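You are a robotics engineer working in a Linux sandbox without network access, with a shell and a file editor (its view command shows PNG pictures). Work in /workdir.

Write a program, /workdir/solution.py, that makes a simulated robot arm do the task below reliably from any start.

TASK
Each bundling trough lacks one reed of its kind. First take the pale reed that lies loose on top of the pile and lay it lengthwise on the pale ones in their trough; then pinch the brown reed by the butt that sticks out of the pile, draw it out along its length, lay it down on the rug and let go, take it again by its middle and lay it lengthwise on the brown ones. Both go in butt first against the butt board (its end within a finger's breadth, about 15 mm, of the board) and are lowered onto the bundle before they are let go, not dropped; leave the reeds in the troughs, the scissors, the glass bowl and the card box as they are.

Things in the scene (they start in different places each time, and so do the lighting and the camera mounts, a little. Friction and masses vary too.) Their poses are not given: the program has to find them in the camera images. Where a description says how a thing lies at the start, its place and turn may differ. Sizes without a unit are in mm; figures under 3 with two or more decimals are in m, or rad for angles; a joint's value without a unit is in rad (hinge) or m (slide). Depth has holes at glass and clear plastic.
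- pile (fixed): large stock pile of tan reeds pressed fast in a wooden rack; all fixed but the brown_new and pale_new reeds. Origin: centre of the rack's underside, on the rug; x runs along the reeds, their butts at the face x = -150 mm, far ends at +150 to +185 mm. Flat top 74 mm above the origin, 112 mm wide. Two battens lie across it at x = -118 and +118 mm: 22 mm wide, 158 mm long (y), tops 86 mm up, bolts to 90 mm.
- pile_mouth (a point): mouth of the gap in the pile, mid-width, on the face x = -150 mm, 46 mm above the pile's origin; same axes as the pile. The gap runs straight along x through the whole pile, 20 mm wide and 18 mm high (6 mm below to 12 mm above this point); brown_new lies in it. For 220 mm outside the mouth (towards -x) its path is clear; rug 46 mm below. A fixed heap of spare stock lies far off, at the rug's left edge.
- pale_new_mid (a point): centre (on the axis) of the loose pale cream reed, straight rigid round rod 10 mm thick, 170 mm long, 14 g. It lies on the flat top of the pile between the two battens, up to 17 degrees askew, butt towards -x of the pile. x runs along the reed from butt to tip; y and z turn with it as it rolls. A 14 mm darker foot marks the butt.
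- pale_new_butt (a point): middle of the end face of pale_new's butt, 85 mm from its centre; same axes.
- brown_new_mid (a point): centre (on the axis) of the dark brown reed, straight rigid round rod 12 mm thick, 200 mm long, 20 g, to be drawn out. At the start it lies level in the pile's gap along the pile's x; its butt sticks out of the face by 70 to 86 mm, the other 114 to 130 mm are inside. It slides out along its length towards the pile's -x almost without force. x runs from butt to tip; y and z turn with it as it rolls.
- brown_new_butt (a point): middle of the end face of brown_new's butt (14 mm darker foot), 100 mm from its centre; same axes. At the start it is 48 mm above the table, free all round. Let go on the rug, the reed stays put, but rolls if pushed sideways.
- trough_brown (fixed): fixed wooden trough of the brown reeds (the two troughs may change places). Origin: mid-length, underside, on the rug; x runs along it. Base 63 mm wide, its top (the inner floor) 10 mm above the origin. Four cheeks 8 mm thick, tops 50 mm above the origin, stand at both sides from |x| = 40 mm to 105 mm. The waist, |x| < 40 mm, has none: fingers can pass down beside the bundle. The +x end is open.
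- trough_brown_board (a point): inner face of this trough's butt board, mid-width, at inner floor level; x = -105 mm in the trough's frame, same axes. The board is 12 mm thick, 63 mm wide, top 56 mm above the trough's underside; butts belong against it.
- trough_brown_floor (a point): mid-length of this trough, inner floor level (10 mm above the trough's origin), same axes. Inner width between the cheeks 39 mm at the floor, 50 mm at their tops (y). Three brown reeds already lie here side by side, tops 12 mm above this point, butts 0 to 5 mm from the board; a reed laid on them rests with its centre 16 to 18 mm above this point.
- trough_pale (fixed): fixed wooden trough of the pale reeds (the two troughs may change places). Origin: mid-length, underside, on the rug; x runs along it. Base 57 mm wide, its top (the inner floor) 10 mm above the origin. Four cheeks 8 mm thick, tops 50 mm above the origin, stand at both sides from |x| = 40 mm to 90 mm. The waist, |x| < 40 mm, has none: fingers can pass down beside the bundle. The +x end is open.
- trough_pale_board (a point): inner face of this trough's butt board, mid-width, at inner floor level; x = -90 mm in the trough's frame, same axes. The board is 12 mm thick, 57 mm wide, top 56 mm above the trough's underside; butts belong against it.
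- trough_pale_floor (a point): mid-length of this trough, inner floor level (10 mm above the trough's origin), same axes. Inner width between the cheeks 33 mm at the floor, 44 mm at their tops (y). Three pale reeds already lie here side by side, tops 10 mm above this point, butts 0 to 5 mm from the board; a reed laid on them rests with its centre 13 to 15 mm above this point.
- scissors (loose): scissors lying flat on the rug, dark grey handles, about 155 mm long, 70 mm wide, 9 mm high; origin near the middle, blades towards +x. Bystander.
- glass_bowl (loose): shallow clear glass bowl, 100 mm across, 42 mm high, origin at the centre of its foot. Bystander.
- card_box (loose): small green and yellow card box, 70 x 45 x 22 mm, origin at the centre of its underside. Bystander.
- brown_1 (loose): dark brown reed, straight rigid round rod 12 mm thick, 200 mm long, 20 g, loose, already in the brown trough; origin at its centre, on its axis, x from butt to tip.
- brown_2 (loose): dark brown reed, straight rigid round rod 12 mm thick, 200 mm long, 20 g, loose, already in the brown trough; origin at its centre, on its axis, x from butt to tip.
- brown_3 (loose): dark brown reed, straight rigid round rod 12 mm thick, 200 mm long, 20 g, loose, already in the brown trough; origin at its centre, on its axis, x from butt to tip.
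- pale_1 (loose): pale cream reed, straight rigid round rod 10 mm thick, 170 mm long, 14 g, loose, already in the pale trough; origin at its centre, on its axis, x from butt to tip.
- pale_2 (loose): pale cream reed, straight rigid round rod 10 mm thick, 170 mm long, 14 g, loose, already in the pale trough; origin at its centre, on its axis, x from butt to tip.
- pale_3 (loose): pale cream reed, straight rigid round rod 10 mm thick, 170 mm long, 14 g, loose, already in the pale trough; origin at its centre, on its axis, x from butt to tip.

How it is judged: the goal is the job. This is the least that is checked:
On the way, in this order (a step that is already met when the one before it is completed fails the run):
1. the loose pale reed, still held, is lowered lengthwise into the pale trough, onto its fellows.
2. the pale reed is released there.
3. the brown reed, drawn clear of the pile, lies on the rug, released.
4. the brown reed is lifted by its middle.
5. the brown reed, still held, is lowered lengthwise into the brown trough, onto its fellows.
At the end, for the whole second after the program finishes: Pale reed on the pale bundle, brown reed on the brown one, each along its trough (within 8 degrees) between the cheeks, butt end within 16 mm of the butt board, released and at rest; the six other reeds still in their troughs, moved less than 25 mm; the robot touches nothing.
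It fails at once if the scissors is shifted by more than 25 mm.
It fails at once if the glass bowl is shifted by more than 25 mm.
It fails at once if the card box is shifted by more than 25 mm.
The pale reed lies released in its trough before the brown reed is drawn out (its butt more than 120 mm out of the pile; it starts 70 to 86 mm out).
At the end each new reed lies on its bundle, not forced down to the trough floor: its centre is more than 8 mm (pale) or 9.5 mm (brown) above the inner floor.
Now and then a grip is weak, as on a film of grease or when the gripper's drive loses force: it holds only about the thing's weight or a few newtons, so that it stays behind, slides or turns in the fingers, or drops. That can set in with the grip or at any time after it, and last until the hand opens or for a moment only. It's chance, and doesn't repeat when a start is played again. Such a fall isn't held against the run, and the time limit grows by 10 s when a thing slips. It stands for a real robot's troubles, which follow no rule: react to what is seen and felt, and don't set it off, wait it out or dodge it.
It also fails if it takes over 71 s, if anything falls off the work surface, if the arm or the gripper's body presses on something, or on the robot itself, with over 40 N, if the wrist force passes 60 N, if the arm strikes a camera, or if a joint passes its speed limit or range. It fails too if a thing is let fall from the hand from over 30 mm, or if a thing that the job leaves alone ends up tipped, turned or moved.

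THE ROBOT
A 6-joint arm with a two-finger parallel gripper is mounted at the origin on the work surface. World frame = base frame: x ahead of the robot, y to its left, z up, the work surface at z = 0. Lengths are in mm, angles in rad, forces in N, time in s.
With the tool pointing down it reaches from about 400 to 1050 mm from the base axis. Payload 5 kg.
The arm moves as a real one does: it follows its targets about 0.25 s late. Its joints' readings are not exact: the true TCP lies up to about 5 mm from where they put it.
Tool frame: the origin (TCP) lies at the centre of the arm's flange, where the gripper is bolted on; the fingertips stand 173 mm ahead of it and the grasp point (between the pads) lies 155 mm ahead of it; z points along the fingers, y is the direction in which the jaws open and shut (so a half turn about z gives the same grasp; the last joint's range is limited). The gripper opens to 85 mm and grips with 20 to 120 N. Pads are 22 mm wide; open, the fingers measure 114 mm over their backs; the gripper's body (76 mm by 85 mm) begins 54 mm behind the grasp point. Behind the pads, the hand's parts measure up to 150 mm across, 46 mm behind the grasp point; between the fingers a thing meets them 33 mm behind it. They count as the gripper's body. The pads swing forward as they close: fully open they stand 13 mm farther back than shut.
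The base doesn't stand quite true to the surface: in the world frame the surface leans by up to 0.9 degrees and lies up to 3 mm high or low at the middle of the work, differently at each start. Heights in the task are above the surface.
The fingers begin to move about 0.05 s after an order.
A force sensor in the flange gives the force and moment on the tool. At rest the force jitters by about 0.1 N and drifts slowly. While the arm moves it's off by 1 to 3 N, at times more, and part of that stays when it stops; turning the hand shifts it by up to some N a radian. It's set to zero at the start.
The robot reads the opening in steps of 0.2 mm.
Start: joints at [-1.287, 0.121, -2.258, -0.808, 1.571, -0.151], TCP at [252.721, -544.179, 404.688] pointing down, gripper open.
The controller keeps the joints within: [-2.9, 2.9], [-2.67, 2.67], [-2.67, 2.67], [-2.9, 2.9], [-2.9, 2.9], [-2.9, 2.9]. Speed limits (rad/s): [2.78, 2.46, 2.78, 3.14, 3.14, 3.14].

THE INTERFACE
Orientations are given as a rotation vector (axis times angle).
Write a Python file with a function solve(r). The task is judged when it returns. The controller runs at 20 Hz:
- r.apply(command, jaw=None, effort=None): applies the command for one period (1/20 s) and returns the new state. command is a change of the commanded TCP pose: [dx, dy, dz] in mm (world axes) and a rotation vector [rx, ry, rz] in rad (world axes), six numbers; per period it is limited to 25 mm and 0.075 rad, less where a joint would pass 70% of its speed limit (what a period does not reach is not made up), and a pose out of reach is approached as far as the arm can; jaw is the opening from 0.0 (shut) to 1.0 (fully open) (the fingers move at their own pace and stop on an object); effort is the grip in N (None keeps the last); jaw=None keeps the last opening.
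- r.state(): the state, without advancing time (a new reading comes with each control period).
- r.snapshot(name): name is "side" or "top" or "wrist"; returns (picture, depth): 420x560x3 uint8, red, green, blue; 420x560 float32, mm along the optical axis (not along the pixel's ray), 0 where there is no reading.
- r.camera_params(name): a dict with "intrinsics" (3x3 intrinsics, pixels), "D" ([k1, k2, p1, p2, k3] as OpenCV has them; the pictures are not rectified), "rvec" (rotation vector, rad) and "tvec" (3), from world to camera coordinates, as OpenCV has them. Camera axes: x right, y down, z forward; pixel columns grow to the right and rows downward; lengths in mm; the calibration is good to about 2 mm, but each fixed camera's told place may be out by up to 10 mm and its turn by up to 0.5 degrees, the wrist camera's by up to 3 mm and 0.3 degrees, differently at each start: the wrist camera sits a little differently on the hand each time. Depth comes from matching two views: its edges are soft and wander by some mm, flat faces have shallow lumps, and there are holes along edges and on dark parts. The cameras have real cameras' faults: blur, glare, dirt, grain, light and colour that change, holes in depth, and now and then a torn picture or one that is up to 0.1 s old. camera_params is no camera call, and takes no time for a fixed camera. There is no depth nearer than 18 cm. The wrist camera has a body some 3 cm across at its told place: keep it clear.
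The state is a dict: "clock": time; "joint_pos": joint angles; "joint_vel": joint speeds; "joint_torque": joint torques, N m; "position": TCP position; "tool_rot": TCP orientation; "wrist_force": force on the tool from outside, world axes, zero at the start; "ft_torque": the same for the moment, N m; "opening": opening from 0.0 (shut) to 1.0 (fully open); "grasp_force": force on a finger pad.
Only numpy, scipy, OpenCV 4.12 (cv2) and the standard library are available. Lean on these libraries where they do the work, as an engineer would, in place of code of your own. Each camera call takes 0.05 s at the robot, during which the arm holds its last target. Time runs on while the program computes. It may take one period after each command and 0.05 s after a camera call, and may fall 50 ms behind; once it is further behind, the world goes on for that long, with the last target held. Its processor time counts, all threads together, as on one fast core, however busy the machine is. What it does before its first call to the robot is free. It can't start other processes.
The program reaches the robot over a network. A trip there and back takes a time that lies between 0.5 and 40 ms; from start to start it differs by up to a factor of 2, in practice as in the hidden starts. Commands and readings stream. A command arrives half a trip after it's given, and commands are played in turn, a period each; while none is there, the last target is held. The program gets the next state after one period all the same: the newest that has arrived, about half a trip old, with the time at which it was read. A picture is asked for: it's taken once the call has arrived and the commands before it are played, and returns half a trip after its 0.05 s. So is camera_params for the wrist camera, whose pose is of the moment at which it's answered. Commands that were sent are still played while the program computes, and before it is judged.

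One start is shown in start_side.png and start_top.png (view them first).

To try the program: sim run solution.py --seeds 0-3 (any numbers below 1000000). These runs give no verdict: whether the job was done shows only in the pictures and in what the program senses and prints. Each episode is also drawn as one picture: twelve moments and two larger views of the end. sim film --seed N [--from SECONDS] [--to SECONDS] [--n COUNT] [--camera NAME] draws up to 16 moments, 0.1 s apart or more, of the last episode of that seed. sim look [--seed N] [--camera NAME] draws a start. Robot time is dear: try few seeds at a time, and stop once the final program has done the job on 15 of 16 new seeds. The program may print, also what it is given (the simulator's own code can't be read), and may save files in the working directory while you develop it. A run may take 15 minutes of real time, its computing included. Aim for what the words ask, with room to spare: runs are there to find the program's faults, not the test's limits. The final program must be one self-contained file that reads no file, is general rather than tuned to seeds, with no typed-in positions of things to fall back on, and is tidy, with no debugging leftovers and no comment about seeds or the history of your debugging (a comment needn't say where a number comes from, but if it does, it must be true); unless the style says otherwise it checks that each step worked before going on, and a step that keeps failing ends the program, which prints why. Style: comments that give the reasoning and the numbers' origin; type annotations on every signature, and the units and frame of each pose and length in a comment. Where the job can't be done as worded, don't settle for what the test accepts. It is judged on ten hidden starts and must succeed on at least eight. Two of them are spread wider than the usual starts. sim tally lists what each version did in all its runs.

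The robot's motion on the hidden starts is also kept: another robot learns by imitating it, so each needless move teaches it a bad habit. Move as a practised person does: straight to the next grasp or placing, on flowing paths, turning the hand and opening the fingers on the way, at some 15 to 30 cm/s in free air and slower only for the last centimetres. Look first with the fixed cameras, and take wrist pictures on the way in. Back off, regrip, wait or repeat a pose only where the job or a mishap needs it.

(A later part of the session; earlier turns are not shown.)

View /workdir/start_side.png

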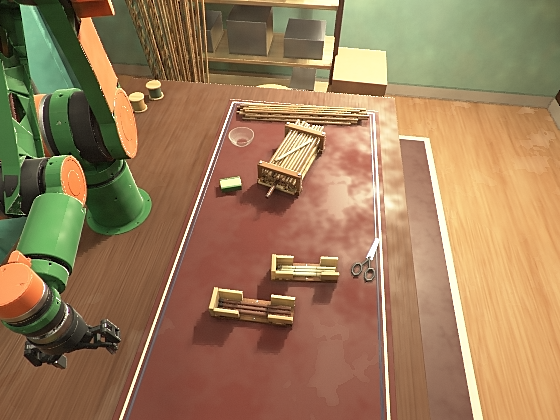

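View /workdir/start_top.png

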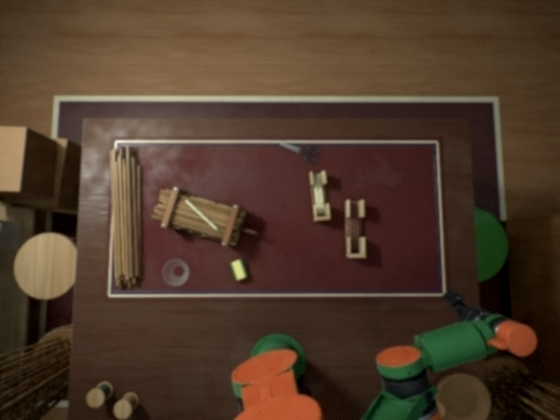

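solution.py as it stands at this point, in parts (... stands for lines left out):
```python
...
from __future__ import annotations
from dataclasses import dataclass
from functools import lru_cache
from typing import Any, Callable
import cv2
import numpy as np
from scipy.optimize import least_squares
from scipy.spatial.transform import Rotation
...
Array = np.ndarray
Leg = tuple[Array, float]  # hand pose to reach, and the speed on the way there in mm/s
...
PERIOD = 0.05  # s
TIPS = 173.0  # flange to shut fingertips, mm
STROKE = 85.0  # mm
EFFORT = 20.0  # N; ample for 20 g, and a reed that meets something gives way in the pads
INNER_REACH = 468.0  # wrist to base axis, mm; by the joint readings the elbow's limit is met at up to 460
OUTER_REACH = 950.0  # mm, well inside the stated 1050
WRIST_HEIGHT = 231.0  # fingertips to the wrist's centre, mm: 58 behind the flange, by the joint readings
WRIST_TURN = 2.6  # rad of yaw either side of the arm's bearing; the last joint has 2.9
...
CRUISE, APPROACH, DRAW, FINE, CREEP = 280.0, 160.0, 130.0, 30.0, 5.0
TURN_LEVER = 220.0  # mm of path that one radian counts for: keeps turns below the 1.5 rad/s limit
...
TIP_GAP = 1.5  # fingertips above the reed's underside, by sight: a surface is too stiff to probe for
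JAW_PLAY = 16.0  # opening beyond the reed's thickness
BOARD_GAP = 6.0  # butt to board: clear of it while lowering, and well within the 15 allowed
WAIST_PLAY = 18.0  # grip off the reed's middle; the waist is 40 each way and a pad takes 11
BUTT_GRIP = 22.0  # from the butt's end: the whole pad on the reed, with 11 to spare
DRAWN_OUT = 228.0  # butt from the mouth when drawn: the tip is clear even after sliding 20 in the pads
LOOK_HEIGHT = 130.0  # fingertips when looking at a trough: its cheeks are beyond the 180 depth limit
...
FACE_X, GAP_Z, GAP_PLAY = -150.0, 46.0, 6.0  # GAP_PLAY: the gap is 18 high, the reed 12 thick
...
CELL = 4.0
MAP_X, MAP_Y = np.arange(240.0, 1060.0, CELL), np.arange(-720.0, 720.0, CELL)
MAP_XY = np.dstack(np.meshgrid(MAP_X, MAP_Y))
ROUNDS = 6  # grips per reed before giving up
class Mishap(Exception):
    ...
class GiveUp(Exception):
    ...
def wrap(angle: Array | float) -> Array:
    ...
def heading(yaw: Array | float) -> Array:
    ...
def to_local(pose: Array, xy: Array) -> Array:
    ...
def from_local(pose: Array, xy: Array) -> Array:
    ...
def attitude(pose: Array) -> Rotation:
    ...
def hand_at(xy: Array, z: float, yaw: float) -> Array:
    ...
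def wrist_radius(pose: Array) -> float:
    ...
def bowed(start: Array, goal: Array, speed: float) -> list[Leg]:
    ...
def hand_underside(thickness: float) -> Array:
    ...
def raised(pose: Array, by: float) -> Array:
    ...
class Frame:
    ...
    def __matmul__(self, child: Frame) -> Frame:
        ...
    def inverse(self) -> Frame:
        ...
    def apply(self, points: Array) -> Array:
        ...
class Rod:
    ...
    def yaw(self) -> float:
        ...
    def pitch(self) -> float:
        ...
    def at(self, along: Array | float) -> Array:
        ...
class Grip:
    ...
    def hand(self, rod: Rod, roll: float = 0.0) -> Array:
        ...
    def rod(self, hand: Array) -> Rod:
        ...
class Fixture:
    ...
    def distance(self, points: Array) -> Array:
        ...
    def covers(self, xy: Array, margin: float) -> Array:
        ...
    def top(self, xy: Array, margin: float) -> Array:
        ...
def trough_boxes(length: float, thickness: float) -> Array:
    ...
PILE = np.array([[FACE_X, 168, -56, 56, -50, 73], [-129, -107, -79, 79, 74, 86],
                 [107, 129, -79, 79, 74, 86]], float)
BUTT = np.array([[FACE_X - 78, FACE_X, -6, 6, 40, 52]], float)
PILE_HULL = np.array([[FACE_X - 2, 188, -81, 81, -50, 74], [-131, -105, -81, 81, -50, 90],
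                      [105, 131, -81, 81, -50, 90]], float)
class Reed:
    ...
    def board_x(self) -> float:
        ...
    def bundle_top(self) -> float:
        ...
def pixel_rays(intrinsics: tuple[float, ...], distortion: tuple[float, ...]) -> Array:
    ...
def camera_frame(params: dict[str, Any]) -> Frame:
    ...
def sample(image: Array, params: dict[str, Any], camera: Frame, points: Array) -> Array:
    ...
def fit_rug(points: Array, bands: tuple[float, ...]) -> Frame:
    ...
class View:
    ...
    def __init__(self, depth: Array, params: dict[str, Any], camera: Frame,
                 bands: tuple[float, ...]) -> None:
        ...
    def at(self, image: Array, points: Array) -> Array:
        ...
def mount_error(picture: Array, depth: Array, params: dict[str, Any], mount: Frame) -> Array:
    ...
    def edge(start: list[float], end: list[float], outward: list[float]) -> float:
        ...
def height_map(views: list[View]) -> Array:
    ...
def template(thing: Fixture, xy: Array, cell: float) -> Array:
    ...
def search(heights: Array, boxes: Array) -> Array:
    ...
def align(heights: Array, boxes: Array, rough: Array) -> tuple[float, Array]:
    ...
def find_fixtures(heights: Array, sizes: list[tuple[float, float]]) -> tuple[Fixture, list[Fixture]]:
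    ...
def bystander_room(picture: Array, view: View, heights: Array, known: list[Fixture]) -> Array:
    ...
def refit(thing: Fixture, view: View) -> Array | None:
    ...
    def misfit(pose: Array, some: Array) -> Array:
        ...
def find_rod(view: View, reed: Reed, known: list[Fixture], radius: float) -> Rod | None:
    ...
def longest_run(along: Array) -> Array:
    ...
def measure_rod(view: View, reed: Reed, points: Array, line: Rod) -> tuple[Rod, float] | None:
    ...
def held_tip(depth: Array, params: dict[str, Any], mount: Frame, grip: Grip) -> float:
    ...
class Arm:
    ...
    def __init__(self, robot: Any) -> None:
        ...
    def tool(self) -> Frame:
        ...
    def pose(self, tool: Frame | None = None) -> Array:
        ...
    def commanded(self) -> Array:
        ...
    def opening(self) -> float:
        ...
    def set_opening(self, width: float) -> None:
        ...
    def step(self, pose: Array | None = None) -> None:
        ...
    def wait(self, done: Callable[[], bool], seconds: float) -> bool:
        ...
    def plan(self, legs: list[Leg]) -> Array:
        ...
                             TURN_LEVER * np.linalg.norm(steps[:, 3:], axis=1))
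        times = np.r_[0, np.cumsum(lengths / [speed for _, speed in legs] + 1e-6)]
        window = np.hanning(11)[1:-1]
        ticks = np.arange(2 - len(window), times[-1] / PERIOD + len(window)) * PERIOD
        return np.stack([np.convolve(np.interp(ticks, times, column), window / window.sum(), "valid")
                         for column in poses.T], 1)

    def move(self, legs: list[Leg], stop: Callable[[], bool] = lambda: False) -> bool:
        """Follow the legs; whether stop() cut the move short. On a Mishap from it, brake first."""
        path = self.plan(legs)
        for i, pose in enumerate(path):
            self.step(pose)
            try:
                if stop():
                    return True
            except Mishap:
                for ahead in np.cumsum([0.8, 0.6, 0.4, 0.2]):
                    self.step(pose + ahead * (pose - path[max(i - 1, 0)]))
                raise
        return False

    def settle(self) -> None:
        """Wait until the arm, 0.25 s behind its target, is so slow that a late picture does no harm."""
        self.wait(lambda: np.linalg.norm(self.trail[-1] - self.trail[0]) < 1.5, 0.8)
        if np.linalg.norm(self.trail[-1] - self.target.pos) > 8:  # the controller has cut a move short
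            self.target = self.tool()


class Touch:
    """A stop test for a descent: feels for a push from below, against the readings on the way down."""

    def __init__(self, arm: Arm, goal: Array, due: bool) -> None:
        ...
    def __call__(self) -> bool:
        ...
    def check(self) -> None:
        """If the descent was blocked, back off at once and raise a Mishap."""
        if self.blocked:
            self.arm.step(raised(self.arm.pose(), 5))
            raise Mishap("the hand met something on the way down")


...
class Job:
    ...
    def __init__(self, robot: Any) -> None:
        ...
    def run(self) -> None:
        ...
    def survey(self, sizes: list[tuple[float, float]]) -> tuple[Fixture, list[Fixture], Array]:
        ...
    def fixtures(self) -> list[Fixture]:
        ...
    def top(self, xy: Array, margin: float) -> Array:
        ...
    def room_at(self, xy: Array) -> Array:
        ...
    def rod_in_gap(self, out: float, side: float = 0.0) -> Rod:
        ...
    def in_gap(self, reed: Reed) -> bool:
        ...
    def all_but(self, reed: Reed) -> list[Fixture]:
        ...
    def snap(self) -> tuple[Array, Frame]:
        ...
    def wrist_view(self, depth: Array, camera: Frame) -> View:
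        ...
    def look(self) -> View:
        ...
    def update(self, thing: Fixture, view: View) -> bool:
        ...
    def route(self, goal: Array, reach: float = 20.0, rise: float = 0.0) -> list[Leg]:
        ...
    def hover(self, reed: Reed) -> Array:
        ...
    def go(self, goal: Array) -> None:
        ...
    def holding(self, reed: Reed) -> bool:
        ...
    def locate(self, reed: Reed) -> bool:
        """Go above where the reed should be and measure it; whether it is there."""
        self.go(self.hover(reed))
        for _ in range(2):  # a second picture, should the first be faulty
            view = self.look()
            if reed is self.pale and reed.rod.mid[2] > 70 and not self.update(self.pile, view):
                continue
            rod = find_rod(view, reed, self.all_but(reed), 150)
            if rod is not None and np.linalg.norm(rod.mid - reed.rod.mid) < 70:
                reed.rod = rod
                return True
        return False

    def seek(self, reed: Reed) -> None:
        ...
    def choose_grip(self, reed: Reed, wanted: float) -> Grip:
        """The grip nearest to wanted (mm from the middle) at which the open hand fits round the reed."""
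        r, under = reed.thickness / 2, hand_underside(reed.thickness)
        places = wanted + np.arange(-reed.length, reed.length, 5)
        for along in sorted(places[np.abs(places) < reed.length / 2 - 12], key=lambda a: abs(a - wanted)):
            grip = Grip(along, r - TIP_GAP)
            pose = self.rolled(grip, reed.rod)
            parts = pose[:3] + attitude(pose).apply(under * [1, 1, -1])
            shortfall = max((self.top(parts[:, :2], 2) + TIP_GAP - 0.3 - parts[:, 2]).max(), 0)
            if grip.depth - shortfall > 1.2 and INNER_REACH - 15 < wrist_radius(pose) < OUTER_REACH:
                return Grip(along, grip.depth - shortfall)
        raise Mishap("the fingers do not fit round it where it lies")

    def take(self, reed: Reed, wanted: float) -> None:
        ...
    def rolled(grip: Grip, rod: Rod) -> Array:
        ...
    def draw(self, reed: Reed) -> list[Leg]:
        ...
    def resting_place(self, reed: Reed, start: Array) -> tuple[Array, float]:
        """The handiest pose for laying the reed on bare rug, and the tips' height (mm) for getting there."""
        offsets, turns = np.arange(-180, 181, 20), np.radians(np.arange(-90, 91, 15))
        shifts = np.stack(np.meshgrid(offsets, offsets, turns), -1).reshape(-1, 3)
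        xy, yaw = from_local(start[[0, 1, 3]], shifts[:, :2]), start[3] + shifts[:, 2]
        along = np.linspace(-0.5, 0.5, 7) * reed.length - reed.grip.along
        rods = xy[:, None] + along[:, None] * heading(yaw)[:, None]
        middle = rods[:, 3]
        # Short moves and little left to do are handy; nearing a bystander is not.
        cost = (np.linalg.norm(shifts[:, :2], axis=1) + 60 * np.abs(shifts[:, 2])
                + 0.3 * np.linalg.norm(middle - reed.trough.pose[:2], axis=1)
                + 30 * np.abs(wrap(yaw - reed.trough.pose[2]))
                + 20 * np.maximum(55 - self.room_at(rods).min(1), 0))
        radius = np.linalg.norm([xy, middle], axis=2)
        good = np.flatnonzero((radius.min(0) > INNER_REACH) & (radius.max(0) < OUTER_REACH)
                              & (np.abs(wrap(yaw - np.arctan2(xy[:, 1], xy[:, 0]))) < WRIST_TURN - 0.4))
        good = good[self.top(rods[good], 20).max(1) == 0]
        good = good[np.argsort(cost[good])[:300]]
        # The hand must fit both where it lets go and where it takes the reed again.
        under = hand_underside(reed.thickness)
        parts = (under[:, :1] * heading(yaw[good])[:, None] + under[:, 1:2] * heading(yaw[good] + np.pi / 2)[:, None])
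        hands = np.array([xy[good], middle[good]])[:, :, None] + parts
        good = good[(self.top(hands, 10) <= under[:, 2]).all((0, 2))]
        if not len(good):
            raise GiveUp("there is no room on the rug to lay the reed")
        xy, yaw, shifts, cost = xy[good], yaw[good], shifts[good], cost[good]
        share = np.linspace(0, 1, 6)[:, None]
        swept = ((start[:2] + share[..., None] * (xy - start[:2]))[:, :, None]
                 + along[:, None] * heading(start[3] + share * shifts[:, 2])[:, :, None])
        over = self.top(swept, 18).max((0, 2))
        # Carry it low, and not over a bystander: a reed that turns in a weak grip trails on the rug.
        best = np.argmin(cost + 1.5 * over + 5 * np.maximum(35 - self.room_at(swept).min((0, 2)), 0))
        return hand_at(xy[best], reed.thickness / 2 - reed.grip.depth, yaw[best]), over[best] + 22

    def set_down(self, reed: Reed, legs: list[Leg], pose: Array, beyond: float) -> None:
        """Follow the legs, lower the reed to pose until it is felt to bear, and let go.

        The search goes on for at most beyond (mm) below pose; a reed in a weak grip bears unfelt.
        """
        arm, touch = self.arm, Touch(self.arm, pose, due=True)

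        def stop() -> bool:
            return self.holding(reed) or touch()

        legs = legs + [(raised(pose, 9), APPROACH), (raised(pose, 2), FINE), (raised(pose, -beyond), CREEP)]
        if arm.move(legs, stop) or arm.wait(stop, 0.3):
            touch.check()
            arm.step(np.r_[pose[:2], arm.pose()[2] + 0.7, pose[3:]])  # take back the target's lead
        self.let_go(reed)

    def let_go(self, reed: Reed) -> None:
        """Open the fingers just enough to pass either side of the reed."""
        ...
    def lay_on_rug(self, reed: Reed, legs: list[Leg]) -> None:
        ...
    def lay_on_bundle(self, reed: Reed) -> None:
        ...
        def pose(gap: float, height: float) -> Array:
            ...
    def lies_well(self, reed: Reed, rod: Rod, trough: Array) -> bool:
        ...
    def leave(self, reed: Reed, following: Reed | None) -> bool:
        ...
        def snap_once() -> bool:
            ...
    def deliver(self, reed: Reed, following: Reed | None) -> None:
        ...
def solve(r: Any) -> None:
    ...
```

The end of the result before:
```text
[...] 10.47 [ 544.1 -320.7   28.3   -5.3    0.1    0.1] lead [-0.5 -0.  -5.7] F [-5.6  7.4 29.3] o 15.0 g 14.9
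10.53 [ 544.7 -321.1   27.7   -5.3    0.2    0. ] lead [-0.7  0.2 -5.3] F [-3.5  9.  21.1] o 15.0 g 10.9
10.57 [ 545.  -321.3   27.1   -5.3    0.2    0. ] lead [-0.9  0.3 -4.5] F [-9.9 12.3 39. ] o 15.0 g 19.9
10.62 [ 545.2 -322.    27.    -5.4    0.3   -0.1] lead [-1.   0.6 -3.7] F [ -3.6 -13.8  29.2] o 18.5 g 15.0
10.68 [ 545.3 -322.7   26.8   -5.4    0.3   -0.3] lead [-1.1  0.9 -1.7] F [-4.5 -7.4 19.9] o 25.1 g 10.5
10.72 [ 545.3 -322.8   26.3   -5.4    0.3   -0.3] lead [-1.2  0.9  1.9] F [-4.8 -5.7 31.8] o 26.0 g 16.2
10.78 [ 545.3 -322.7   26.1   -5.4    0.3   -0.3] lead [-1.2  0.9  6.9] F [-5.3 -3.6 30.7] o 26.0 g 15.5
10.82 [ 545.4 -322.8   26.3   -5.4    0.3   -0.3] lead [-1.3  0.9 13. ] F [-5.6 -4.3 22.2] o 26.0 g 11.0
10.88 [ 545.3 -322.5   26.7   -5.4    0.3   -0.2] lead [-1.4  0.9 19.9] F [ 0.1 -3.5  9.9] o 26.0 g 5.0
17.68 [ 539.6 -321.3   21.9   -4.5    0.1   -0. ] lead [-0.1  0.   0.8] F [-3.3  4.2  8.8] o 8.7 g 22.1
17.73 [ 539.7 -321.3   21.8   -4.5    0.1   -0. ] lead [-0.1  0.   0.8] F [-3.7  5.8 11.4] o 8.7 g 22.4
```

```bash
cd /workdir; python3 - <<'E'
exec(open('ed.py').read())
between("    def move(self","    def settle(",'''    def move(self, legs: list[Leg], stop: Callable[[], bool] = lambda: False) -> bool:
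        """Follow the legs; whether stop() cut the move short. On a Mishap from it, back off first."""
        for pose in self.plan(legs):
            self.step(pose)
            try:
                if stop():
                    return True
            except Mishap:
                self.back_off()
                raise
        return False

    def back_off(self) -> None:
        """Undo the target's lead if it is below the hand, which would press on whatever lies there."""
        pose, height = self.commanded(), self.pose()[2] + 5
        while pose[2] < height:
            pose = raised(pose, 12)  # mm a period; much more and the controller would clip the step
            self.step(pose)

''')
rep("            self.arm.step(raised(self.arm.pose(), 5))\n","            self.arm.back_off()\n")
rep("""        legs = legs + [(raised(pose, 9), APPROACH), (raised(pose, 2), FINE), (raised(pose, -beyond), CREEP)]
        if arm.move(legs, stop) or arm.wait(stop, 0.3):
""","""        # Slow from above the reed's own thickness, lest the fingers land on it should it drop out now.
        descent = [(raised(pose, 13), APPROACH), (raised(pose, 2), FINE), (raised(pose, -beyond), CREEP)]
        if arm.move(legs + descent, stop) or arm.wait(stop, 0.3):
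""")
rep("+ TIP_GAP - 0.3 - parts","+ TIP_GAP / 2 - parts")
rep("grip.depth - shortfall > 1.2","grip.depth - shortfall > 1")
rep("""        parts = (under[:, :1] * heading(yaw[good])[:, None] + under[:, 1:2] * heading(yaw[good] + np.pi / 2)[:, None])
""","""        parts = under[:, :2] @ np.stack([heading(yaw[good]), heading(yaw[good] + np.pi / 2)], 1)
""")
rep("            if reed is self.pale and reed.rod.mid[2] > 70 and not self.update(self.pile, view):\n","            if reed is self.pale and reed.taken_at is None and not self.update(self.pile, view):\n")
save()
E
awk 'length>110{print FILENAME": "FNR": "length}' solution.py; sed -n '/^class Arm/,$p' solution.py
```

```text
class Arm:
    """Streams smooth paths to the robot and keeps its readings."""

    def __init__(self, robot: Any) -> None:
        self.robot, self.state = robot, robot.state()
        self.rug = Frame(np.eye(3), np.zeros(3))  # rug to world
        self.target = self.tool()  # commanded tool to world
        self.jaw = 1.0
        self.trail = [self.target.pos] * 3  # the last readings of the flange, world

    def tool(self) -> Frame:
        """Tool to world, as read."""
        return Frame(Rotation.from_rotvec(self.state["tool_rot"]).as_matrix(),
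                     np.array(self.state["position"], float))

    def pose(self, tool: Frame | None = None) -> Array:
        """The hand pose as read, or that of a tool-to-world frame."""
        tool = self.rug.inverse() @ (tool or self.tool())
        yaw, dip, roll = Rotation.from_matrix(tool.rot * [1, -1, -1]).as_euler("ZYX")
        return np.r_[tool.apply(np.array([0, 0, TIPS])), yaw, -dip, roll]

    def commanded(self) -> Array:
        """The hand pose last commanded."""
        return self.pose(self.target)

    @property
    def opening(self) -> float:
        """Between the pads, mm."""
        return STROKE * self.state["opening"]

    def set_opening(self, width: float) -> None:
        """Order an opening (mm); it goes out with the next command."""
        self.jaw = width / STROKE

    def step(self, pose: Array | None = None) -> None:
        """Command a hand pose, or hold the last, for one period."""
        target = self.target
        if pose is not None:
            rot = attitude(pose).as_matrix()
            target = self.rug @ Frame(rot, pose[:3] - TIPS * rot[:, 2])
        turn = Rotation.from_matrix(target.rot @ self.target.rot.T).as_rotvec()
        self.state = self.robot.apply(np.r_[target.pos - self.target.pos, turn], jaw=self.jaw, effort=EFFORT)
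        self.target, self.trail = target, self.trail[1:] + [np.array(self.state["position"])]

    def wait(self, done: Callable[[], bool], seconds: float) -> bool:
        """Hold until done() or for at most that long; whether it came true."""
        for _ in range(round(seconds / PERIOD)):
            if done():
                return True
            self.step()
        return done()

    def plan(self, legs: list[Leg]) -> Array:
        """A hand pose per period along the legs.

        The corners, the start and the stop are rounded by averaging over half a second, which cuts a
        corner at full speed by some 20 mm.
        """
        poses = np.array([self.commanded()] + [pose for pose, _ in legs])
        bearing = np.arctan2(poses[:, 1], poses[:, 0])
        poses[:, 3] = bearing + wrap(poses[:, 3] - bearing)  # the way round that the last joint can go
        if np.abs(poses[1:, 3] - bearing[1:]).max() > WRIST_TURN:
            raise GiveUp("the reed points where the wrist cannot turn")
        steps = np.diff(poses, axis=0)
        lengths = np.maximum(np.linalg.norm(steps[:, :3], axis=1),
                             TURN_LEVER * np.linalg.norm(steps[:, 3:], axis=1))
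        times = np.r_[0, np.cumsum(lengths / [speed for _, speed in legs] + 1e-6)]
        window = np.hanning(11)[1:-1]
        ticks = np.arange(2 - len(window), times[-1] / PERIOD + len(window)) * PERIOD
        return np.stack([np.convolve(np.interp(ticks, times, column), window / window.sum(), "valid")
                         for column in poses.T], 1)

    def move(self, legs: list[Leg], stop: Callable[[], bool] = lambda: False) -> bool:
        """Follow the legs; whether stop() cut the move short. On a Mishap from it, back off first."""
        for pose in self.plan(legs):
            self.step(pose)
            try:
                if stop():
                    return True
            except Mishap:
                self.back_off()
                raise
        return False

    def back_off(self) -> None:
        """Undo the target's lead if it is below the hand, which would press on whatever lies there."""
        pose, height = self.commanded(), self.pose()[2] + 5
        while pose[2] < height:
            pose = raised(pose, 12)  # mm a period; much more and the controller would clip the step
            self.step(pose)

    def settle(self) -> None:
        """Wait until the arm, 0.25 s behind its target, is so slow that a late picture does no harm."""
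        self.wait(lambda: np.linalg.norm(self.trail[-1] - self.trail[0]) < 1.5, 0.8)
        if np.linalg.norm(self.trail[-1] - self.target.pos) > 8:  # the controller has cut a move short
            self.target = self.tool()


class Touch:
    """A stop test for a descent: feels for a push from below, against the readings on the way down."""

    def __init__(self, arm: Arm, goal: Array, due: bool) -> None:
        """goal is the hand pose at which the descent ends; due says whether contact is expected there."""
        self.arm, self.goal, self.due = arm, goal, due
        self.free = [arm.state["wrist_force"][2]]
        self.blocked = False  # stopped by something that should not have been there

    def __call__(self) -> bool:
        force, offset = self.arm.state["wrist_force"][2], self.arm.pose() - self.goal
        push = force - np.median(self.free[-10:])
        if self.due and offset[2] < 3.5:
            return push > 2.5  # N; the reading jitters by about 1 N at a creep
        self.blocked = push > 8 and np.linalg.norm(offset[:2]) < 20  # and by up to 3 N at speed
        self.free.append(force)
        return self.blocked

    def check(self) -> None:
        """If the descent was blocked, back off at once and raise a Mishap."""
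        if self.blocked:
            self.arm.back_off()
            raise Mishap("the hand met something on the way down")


# --------------------------------------------------------------------------------------------- job

class Job:
    """The whole task."""

    def __init__(self, robot: Any) -> None:
        self.robot, self.arm = robot, Arm(robot)
        self.wrist = robot.camera_params("wrist")
        self.mount = self.arm.tool().inverse() @ camera_frame(self.wrist)  # camera to tool
        errors = [mount_error(*robot.snapshot("wrist"), self.wrist, self.mount) for _ in range(3)]
        self.mount.pos += np.clip(np.median(errors, 0), -3.5, 3.5)  # the median drops a torn picture

        sizes = [(170.0, 10.0), (200.0, 12.0)]  # length and thickness of the pale and the brown reed
        self.pile, troughs, self.room = self.survey(sizes)
        axis = np.r_[heading(self.pile.pose[2]), 0]
        self.pale = Reed("pale", *sizes[0], troughs[0], Rod(np.r_[self.pile.pose[:2], 74 + 5], axis))
        self.brown = Reed("brown", *sizes[1], troughs[1], self.rod_in_gap(78), needs_rug=True)

    def run(self) -> None:
        self.deliver(self.pale, self.brown)
        self.deliver(self.brown, None)

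    # ---- what is where

    def survey(self, sizes: list[tuple[float, float]]) -> tuple[Fixture, list[Fixture], Array]:
        """The pile, the troughs and the room between bystanders, from the fixed cameras."""
        for _ in range(3):
            shots = [(self.robot.snapshot(name), self.robot.camera_params(name)) for name in ("top", "side")]
            try:
                views = [View(depth, params, camera_frame(params), (15, 8, 5, 4))
                         for (_, depth), params in shots]
                heights = height_map(views)
                pile, troughs = find_fixtures(heights, sizes)
            except Mishap as mishap:
                print(f"survey: {mishap}")
                continue
            self.arm.rug = views[0].rug
            known = [pile, Fixture(BUTT, pile.pose), *troughs]
            return pile, troughs, bystander_room(shots[0][0][0], views[0], heights, known)
        raise GiveUp("the fixed cameras do not show the pile and both troughs")

    def fixtures(self) -> list[Fixture]:
        return [Fixture(PILE_HULL, self.pile.pose), self.pale.trough, self.brown.trough]

    def top(self, xy: Array, margin: float) -> Array:
        """Height (mm) of the highest fixture within margin (mm) of each point (..., 2)."""
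        return np.max([thing.top(xy, margin) for thing in self.fixtures()], 0)

    def room_at(self, xy: Array) -> Array:
        """Distance (mm) from points (..., 2) to the nearest bystander."""
        cells = np.rint((xy - MAP_XY[0, 0]) / CELL).astype(int).clip(0, [len(MAP_X) - 1, len(MAP_Y) - 1])
        return self.room[cells[..., 1], cells[..., 0]]

    def rod_in_gap(self, out: float, side: float = 0.0) -> Rod:
        """The brown reed level in the gap, its butt out of the mouth and its axis to the side by these mm."""
        return Rod(np.r_[from_local(self.pile.pose, [FACE_X - out + 100, side]), GAP_Z],
                   np.r_[heading(self.pile.pose[2]), 0])

    def in_gap(self, reed: Reed) -> bool:
        """Whether the reed's tip is still inside the pile."""
        tip = reed.rod.at(reed.length / 2)
        x, y = to_local(self.pile.pose, tip[:2])
        return reed.needs_rug and FACE_X < x < 0 and abs(y) < 30 and tip[2] < 70

    def all_but(self, reed: Reed) -> list[Fixture]:
        """Everything known that could be mistaken for the reed, the other new reed included."""
        if reed is self.pale:
            other = Fixture(BUTT + [-10, 0, -6, 6, 0, 3], self.pile.pose)
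        else:
            other = Fixture(np.array([[-90.0, 100, -18, 18, 0, 32]]), self.pale.trough.pose)
        return [*self.fixtures(), other]

    def snap(self) -> tuple[Array, Frame]:
        """A wrist depth picture and its camera-to-world frame."""
        depth = self.robot.snapshot("wrist")[1]
        self.arm.state = self.robot.state()
        return depth, self.arm.tool() @ self.mount

    def wrist_view(self, depth: Array, camera: Frame) -> View:
        return View(depth, self.wrist, camera, (10, 4, 2, 1.2))

    def look(self) -> View:
        """A wrist view from rest. The rug frame follows it, which takes out the arm's error nearby."""
        self.arm.settle()
        view = self.wrist_view(*self.snap())
        self.arm.rug = view.rug
        return view

    def update(self, thing: Fixture, view: View) -> bool:
        """Correct a fixture's pose by a view; whether that showed it."""
        pose = refit(thing, view)
        if pose is not None:
            thing.pose = pose
        return pose is not None

    # ---- getting about

    def route(self, goal: Array, reach: float = 20.0, rise: float = 0.0) -> list[Leg]:
        """Legs up and over what is in the way to goal.

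        reach is how far (mm) the hand or its load extends along tool x, rise the least height (mm)
        for the fingertips to climb to first.
        """
        start = self.arm.commanded()
        path = np.array([start] + [pose for pose, _ in bowed(start, goal, CRUISE)])
        swept = path[:, None, :2] + np.linspace(-reach, reach, 7)[:, None] * heading(path[:, 3])[:, None]
        clear = max(self.top(swept, 35).max() + 25, 45, rise)
        if start[2] > clear - 5:
            return bowed(start, goal, CRUISE)
        risen = raised(start, clear - start[2])
        return [(risen, APPROACH), *bowed(risen, goal, CRUISE)]

    def hover(self, reed: Reed) -> Array:
        """The hand pose above the coming grip from which the reed is just beyond the depth limit."""
        along = BUTT_GRIP - 10 - reed.length / 2 if self.in_gap(reed) else 0.0
        above = Rod(reed.rod.at(along) + [0, 0, 88], np.r_[heading(reed.rod.yaw), 0])
        return self.rolled(Grip(0.0, 0.0), above)

    def go(self, goal: Array) -> None:
        """Take the empty hand to goal, unless it is there."""
        if np.linalg.norm(self.arm.commanded()[:3] - goal[:3]) > 15:
            self.arm.move(self.route(goal))

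    def holding(self, reed: Reed) -> bool:
        """A stop test for a move with a reed: tracks it, and raises a Mishap once it is gone."""
        if self.arm.opening < 0.6 * reed.thickness:
            reed.grip = None
            raise Mishap("it slipped out of the fingers")
        reed.rod = reed.grip.rod(self.arm.pose())
        return False

    # ---- the steps

    def locate(self, reed: Reed) -> bool:
        """Go above where the reed should be and measure it; whether it is there."""
        self.go(self.hover(reed))
        for _ in range(2):  # a second picture, should the first be faulty
            view = self.look()
            if reed is self.pale and reed.taken_at is None and not self.update(self.pile, view):
                continue
            rod = find_rod(view, reed, self.all_but(reed), 150)
            if rod is not None and np.linalg.norm(rod.mid - reed.rod.mid) < 70:
                reed.rod = rod
                return True
        return False

    def seek(self, reed: Reed) -> None:
        """Find a reed that may have fallen or rolled, and end up above it."""
        # Look from ever higher up, and from behind, as the hand hides what lies on that side.
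        stations = [(0, 175), (-120, 260), (120, 330)]  # mm along the reed, and height
        misses = 0
        for _ in range(6):
            ahead, height = stations[misses]
            self.go(hand_at(self.hover(reed)[:2] + ahead * heading(reed.rod.yaw), height, reed.rod.yaw))
            view = self.look()
            for trough in (self.pale.trough, self.brown.trough):
                self.update(trough, view)
            rod = find_rod(view, reed, self.all_but(reed), 450)
            if rod is not None:
                reed.rod = rod
                if misses == 0 and np.linalg.norm(self.arm.pose()[:2] - self.hover(reed)[:2]) < 80:
                    return
            misses = 0 if rod is not None else misses + 1
            if misses == len(stations):
                break
        raise GiveUp(f"the {reed.name} reed cannot be found")

    def choose_grip(self, reed: Reed, wanted: float) -> Grip:
        """The grip nearest to wanted (mm from the middle) at which the open hand fits round the reed."""
        r, under = reed.thickness / 2, hand_underside(reed.thickness)
        places = wanted + np.arange(-reed.length, reed.length, 5)
        for along in sorted(places[np.abs(places) < reed.length / 2 - 12], key=lambda a: abs(a - wanted)):
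            grip = Grip(along, r - TIP_GAP)
            pose = self.rolled(grip, reed.rod)
            parts = pose[:3] + attitude(pose).apply(under * [1, 1, -1])
            shortfall = max((self.top(parts[:, :2], 2) + TIP_GAP / 2 - parts[:, 2]).max(), 0)
            if grip.depth - shortfall > 1 and INNER_REACH - 15 < wrist_radius(pose) < OUTER_REACH:
                return Grip(along, grip.depth - shortfall)
        raise Mishap("the fingers do not fit round it where it lies")

    def take(self, reed: Reed, wanted: float) -> None:
        """Come down on the reed and close on it, as near as may be to wanted (mm from its middle)."""
        arm, grip = self.arm, self.choose_grip(reed, wanted)
        pose = self.rolled(grip, reed.rod)
        # Be in line and turned by the time the fingers are down among the cheeks or battens.
        lined_up = raised(pose, np.clip(0.5 * (arm.commanded()[2] - pose[2]), 10, 70))
        touch = Touch(arm, pose, due=False)
        if not arm.move([(lined_up, APPROACH), (raised(pose, 9), APPROACH), (pose, FINE)], touch):
            arm.wait(lambda: touch() or abs(arm.pose()[2] - pose[2]) < 0.8, 0.6)
        touch.check()
        arm.set_opening(0)
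        firm = arm.wait(lambda: arm.state["grasp_force"] > 0.5 * EFFORT
                        and arm.opening < 1.3 * reed.thickness, 0.5)
        reed.lowered, reed.taken_at = False, reed.rod.mid
        if not firm or arm.opening < 0.7 * reed.thickness:
            raise Mishap(f"the fingers closed to {arm.opening:.1f} mm with {arm.state['grasp_force']:.0f} N")
        reed.grip = Grip(grip.along, grip.depth - (arm.pose()[2] - pose[2]))

    @staticmethod
    def rolled(grip: Grip, rod: Rod) -> Array:
        """The hand pose for rod, rolled about the round reed as far as it takes to keep within reach."""
        pose = grip.hand(rod)
        outward = heading(rod.yaw - np.pi / 2) @ pose[:2] / np.linalg.norm(pose[:2])
        lean = max(INNER_REACH - wrist_radius(pose), 0) / (WRIST_HEIGHT * max(abs(outward), 0.5))
        return grip.hand(rod, np.sign(outward) * min(lean, 0.5))

    def draw(self, reed: Reed) -> list[Leg]:
        """Pinch the brown reed's butt; the legs that then draw the reed clear of the pile.

        A trough can stand in the reed's path, its cheeks higher than the reed. The reed then goes out
        butt up, using the play in the gap: that allows a slope of GAP_PLAY over the length still inside.
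        """
        r, pile, wanted = reed.thickness / 2, self.pile.pose, BUTT_GRIP - reed.length / 2
        butt, tip = to_local(pile, reed.rod.at(np.array([-0.5, 0.5]) * reed.length)[:, :2])
        first = FACE_X - butt[0]  # how far the butt is out
        side = np.interp(FACE_X, [butt[0], tip[0]], [butt[1], tip[1]])  # the reed's y at the mouth
        if abs(reed.rod.mid[2] - GAP_Z) < 3 and abs(wrap(reed.rod.yaw - pile[2])) < 0.04:
            # It lies straight in the gap, and the pile gives its direction better than its short butt.
            side = (side + butt[1]) / 2
            reed.rod = self.rod_in_gap(first, side)
        self.take(reed, wanted)

        outs = np.arange(60, DRAWN_OUT + 10, 4.0)
        lane = from_local(pile, np.c_[FACE_X - outs, np.full_like(outs, side)])
        tops = np.maximum(self.pale.trough.top(lane, 18), self.brown.trough.top(lane, 18))
        lift = GAP_PLAY - 0.5 if tops.max() > 35 else GAP_PLAY / 3  # of the axis at the mouth
        slope = max(((tops + r + 6 - GAP_Z - lift) / (outs + 10)).max(), 0)

        legs = []
        for out in np.linspace(min(first + 15, DRAWN_OUT), DRAWN_OUT, 10):
            dip = min(slope, lift / max(reed.length - out, 1))
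            inside = reed.length / 2 - out  # the centre, from the mouth inwards
            mid = np.r_[from_local(pile, [FACE_X + inside, side]), GAP_Z + lift - dip * inside]
            rod = Rod(mid, np.r_[heading(pile[2]), -dip] / np.hypot(1, dip))
            legs.append((self.rolled(reed.grip, rod), DRAW))
        return legs

    def resting_place(self, reed: Reed, start: Array) -> tuple[Array, float]:
        """The handiest pose for laying the reed on bare rug, and the tips' height (mm) for getting there."""
        offsets, turns = np.arange(-180, 181, 20), np.radians(np.arange(-90, 91, 15))
        shifts = np.stack(np.meshgrid(offsets, offsets, turns), -1).reshape(-1, 3)
        xy, yaw = from_local(start[[0, 1, 3]], shifts[:, :2]), start[3] + shifts[:, 2]
        along = np.linspace(-0.5, 0.5, 7) * reed.length - reed.grip.along
        rods = xy[:, None] + along[:, None] * heading(yaw)[:, None]
        middle = rods[:, 3]
        # Short moves and little left to do are handy; nearing a bystander is not.
        cost = (np.linalg.norm(shifts[:, :2], axis=1) + 60 * np.abs(shifts[:, 2])
                + 0.3 * np.linalg.norm(middle - reed.trough.pose[:2], axis=1)
                + 30 * np.abs(wrap(yaw - reed.trough.pose[2]))
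                + 20 * np.maximum(55 - self.room_at(rods).min(1), 0))
        radius = np.linalg.norm([xy, middle], axis=2)
        good = np.flatnonzero((radius.min(0) > INNER_REACH) & (radius.max(0) < OUTER_REACH)
                              & (np.abs(wrap(yaw - np.arctan2(xy[:, 1], xy[:, 0]))) < WRIST_TURN - 0.4))
        good = good[self.top(rods[good], 20).max(1) == 0]
        good = good[np.argsort(cost[good])[:300]]
        # The hand must fit both where it lets go and where it takes the reed again.
        under = hand_underside(reed.thickness)
        parts = under[:, :2] @ np.stack([heading(yaw[good]), heading(yaw[good] + np.pi / 2)], 1)
        hands = np.array([xy[good], middle[good]])[:, :, None] + parts
        good = good[(self.top(hands, 10) <= under[:, 2]).all((0, 2))]
        if not len(good):
            raise GiveUp("there is no room on the rug to lay the reed")
        xy, yaw, shifts, cost = xy[good], yaw[good], shifts[good], cost[good]
        share = np.linspace(0, 1, 6)[:, None]
        swept = ((start[:2] + share[..., None] * (xy - start[:2]))[:, :, None]
                 + along[:, None] * heading(start[3] + share * shifts[:, 2])[:, :, None])
        over = self.top(swept, 18).max((0, 2))
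        # Carry it low, and not over a bystander: a reed that turns in a weak grip trails on the rug.
        best = np.argmin(cost + 1.5 * over + 5 * np.maximum(35 - self.room_at(swept).min((0, 2)), 0))
        return hand_at(xy[best], reed.thickness / 2 - reed.grip.depth, yaw[best]), over[best] + 22

    def set_down(self, reed: Reed, legs: list[Leg], pose: Array, beyond: float) -> None:
        """Follow the legs, lower the reed to pose until it is felt to bear, and let go.

        The search goes on for at most beyond (mm) below pose; a reed in a weak grip bears unfelt.
        """
        arm, touch = self.arm, Touch(self.arm, pose, due=True)

        def stop() -> bool:
            return self.holding(reed) or touch()

        # Slow from above the reed's own thickness, lest the fingers land on it should it drop out now.
        descent = [(raised(pose, 13), APPROACH), (raised(pose, 2), FINE), (raised(pose, -beyond), CREEP)]
        if arm.move(legs + descent, stop) or arm.wait(stop, 0.3):
            touch.check()
            arm.step(np.r_[pose[:2], arm.pose()[2] + 0.7, pose[3:]])  # take back the target's lead
        self.let_go(reed)

    def let_go(self, reed: Reed) -> None:
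        """Open the fingers just enough to pass either side of the reed."""
        self.arm.set_opening(reed.thickness + JAW_PLAY)
        if not self.arm.wait(lambda: self.arm.opening > reed.thickness + 4, 1.0):
            raise GiveUp("the fingers do not open")
        reed.grip = None

    def lay_on_rug(self, reed: Reed, legs: list[Leg]) -> None:
        """Follow the legs, then lay the held reed on the rug and let go."""
        start = legs[-1][0] if legs else self.arm.commanded()
        pose, height = self.resting_place(reed, start)
        if height > 25:  # over something: up and level first, and down only beyond it
            height = max(height, start[2])
            risen = np.r_[start[:2], height, start[3], 0, start[5]]
            legs = legs + [(risen, APPROACH), *bowed(risen, raised(pose, height - pose[2]), 1.3 * APPROACH)]
        else:
            legs = legs + bowed(start, raised(pose, 25), APPROACH)
        self.set_down(reed, legs, pose, 1.6)  # a little further and the fingertips would meet the rug
        reed.needs_rug = False

    def lay_on_bundle(self, reed: Reed) -> None:
        """Carry the held reed to its trough and lower it onto the middle reed, butt at the board."""
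        trough = reed.trough
        above = hand_at(trough.pose[:2], LOOK_HEIGHT, trough.pose[2])
        self.arm.move(self.route(above, reed.length / 2), lambda: self.holding(reed))
        for _ in range(3):
            view = self.look()
            self.holding(reed)
            if self.update(trough, view):
                break
        else:
            raise GiveUp(f"the wrist camera does not show the {reed.name} trough")
        if reed is self.pale:  # the brown reed may have to be drawn out over the other trough
            self.update(self.brown.trough, view)
        # The reed may have slid along in the pads; its tip tells where the butt now is.
        grip = reed.grip
        grip.along = reed.length / 2 - held_tip(view.depth, self.wrist, self.mount, grip)
        if abs(grip.along) > WAIST_PLAY + 4:
            raise Mishap(f"it has slid to {grip.along:.0f} mm off its middle")

        def pose(gap: float, height: float) -> Array:
            """The butt this far from the board and the reed this high above the bundle, mm."""
            mid = from_local(trough.pose, [reed.board_x + gap + reed.length / 2, reed.thickness / 4])
            return grip.hand(Rod(np.r_[mid, reed.bundle_top + reed.thickness / 2 + height],
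                                 np.r_[heading(trough.pose[2]), 0]))

        # It passes the board's top with room to spare and closes in on it on the way down. It is set
        # on the middle reed's shoulder: on the crown it could balance and roll later, and right in the
        # groove the fingers would meet the bundle first.
        self.set_down(reed, [(pose(BOARD_GAP + 5, 50), APPROACH)], pose(BOARD_GAP, -0.4), 2.5)
        reed.lowered = True

    def lies_well(self, reed: Reed, rod: Rod, trough: Array) -> bool:
        """Whether a reed at rod is on its bundle, butt at the board, for a trough pose [x, y, yaw]."""
        butt, tip = to_local(trough, rod.at(np.array([-0.5, 0.5]) * reed.length)[:, :2])
        return bool(butt[0] - reed.board_x < 13 and max(abs(butt[1]), abs(tip[1])) < 20
                    and abs(wrap(rod.yaw - trough[2])) < np.radians(6.5)
                    and rod.mid[2] < reed.bundle_top + reed.thickness)

    def leave(self, reed: Reed, following: Reed | None) -> bool:
        """Rise from the trough and go on to the following reed; whether the one left behind lies well.

        The picture is taken in passing. Trough and reed are both measured in it, so it does not
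        matter that the pose of a moving camera is known less well.
        """
        shots = []

        def snap_once() -> bool:
            if not shots and self.arm.pose()[2] > LOOK_HEIGHT - 20:
                shots.append(self.snap())
            return False

        if following is None:
            self.arm.move([(raised(self.arm.commanded(), LOOK_HEIGHT - reed.bundle_top), APPROACH)])
            self.arm.settle()
        else:
            self.arm.set_opening(following.thickness + JAW_PLAY)
            self.arm.move(self.route(self.hover(following), rise=LOOK_HEIGHT + 5), snap_once)
        view = self.wrist_view(*(shots[0] if shots else self.snap()))
        pose = refit(reed.trough, view)
        if pose is None:
            return False
        rod = find_rod(view, reed, [Fixture(reed.trough.boxes, pose)], 130)
        return rod is not None and self.lies_well(reed, rod, pose)

    def deliver(self, reed: Reed, following: Reed | None) -> None:
        """Bring a reed from wherever it lies onto its bundle, a grip at a time."""
        astray = False
        self.arm.set_opening(reed.thickness + JAW_PLAY)
        for _ in range(ROUNDS):
            try:
                if reed.grip is not None:  # still in the hand after a mishap: start afresh from the rug
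                    self.lay_on_rug(reed, [])
                if astray or not self.locate(reed):
                    self.seek(reed)
                astray = False
                if reed.lowered and self.lies_well(reed, reed.rod, reed.trough.pose):
                    return
                if self.in_gap(reed):
                    self.lay_on_rug(reed, self.draw(reed))
                    continue
                # A reed that has fallen clear of the pile onto the rug need not be laid there again.
                reed.needs_rug &= reed.rod.mid[2] > reed.thickness / 2 + 3
                self.take(reed, 0.0)
                if reed.needs_rug or abs(reed.grip.along) > WAIST_PLAY:
                    self.lay_on_rug(reed, [])
                    continue
                self.lay_on_bundle(reed)
                if self.leave(reed, following):
                    return
                raise Mishap("it was not seen to lie well in the trough")
            except Mishap as mishap:
                print(f"{reed.name} reed, {self.arm.state['clock']:.1f} s: {mishap}")
                if reed.grip is None:
                    self.let_go(reed)
                    # Lost on the way, it may be anywhere below; otherwise it is about where it was.
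                    astray = (not reed.lowered and reed.taken_at is not None
                              and np.linalg.norm(reed.rod.mid - reed.taken_at) > 30)
        raise GiveUp(f"the {reed.name} reed is not on its bundle after {ROUNDS} grips")


def solve(r: Any) -> None:
    """Do the job with the robot r, or print why it cannot be done."""
    try:
        Job(r).run()
        print("Both reeds lie on their bundles.")
    except GiveUp as reason:
        print(f"Stopped: {reason}.")
```

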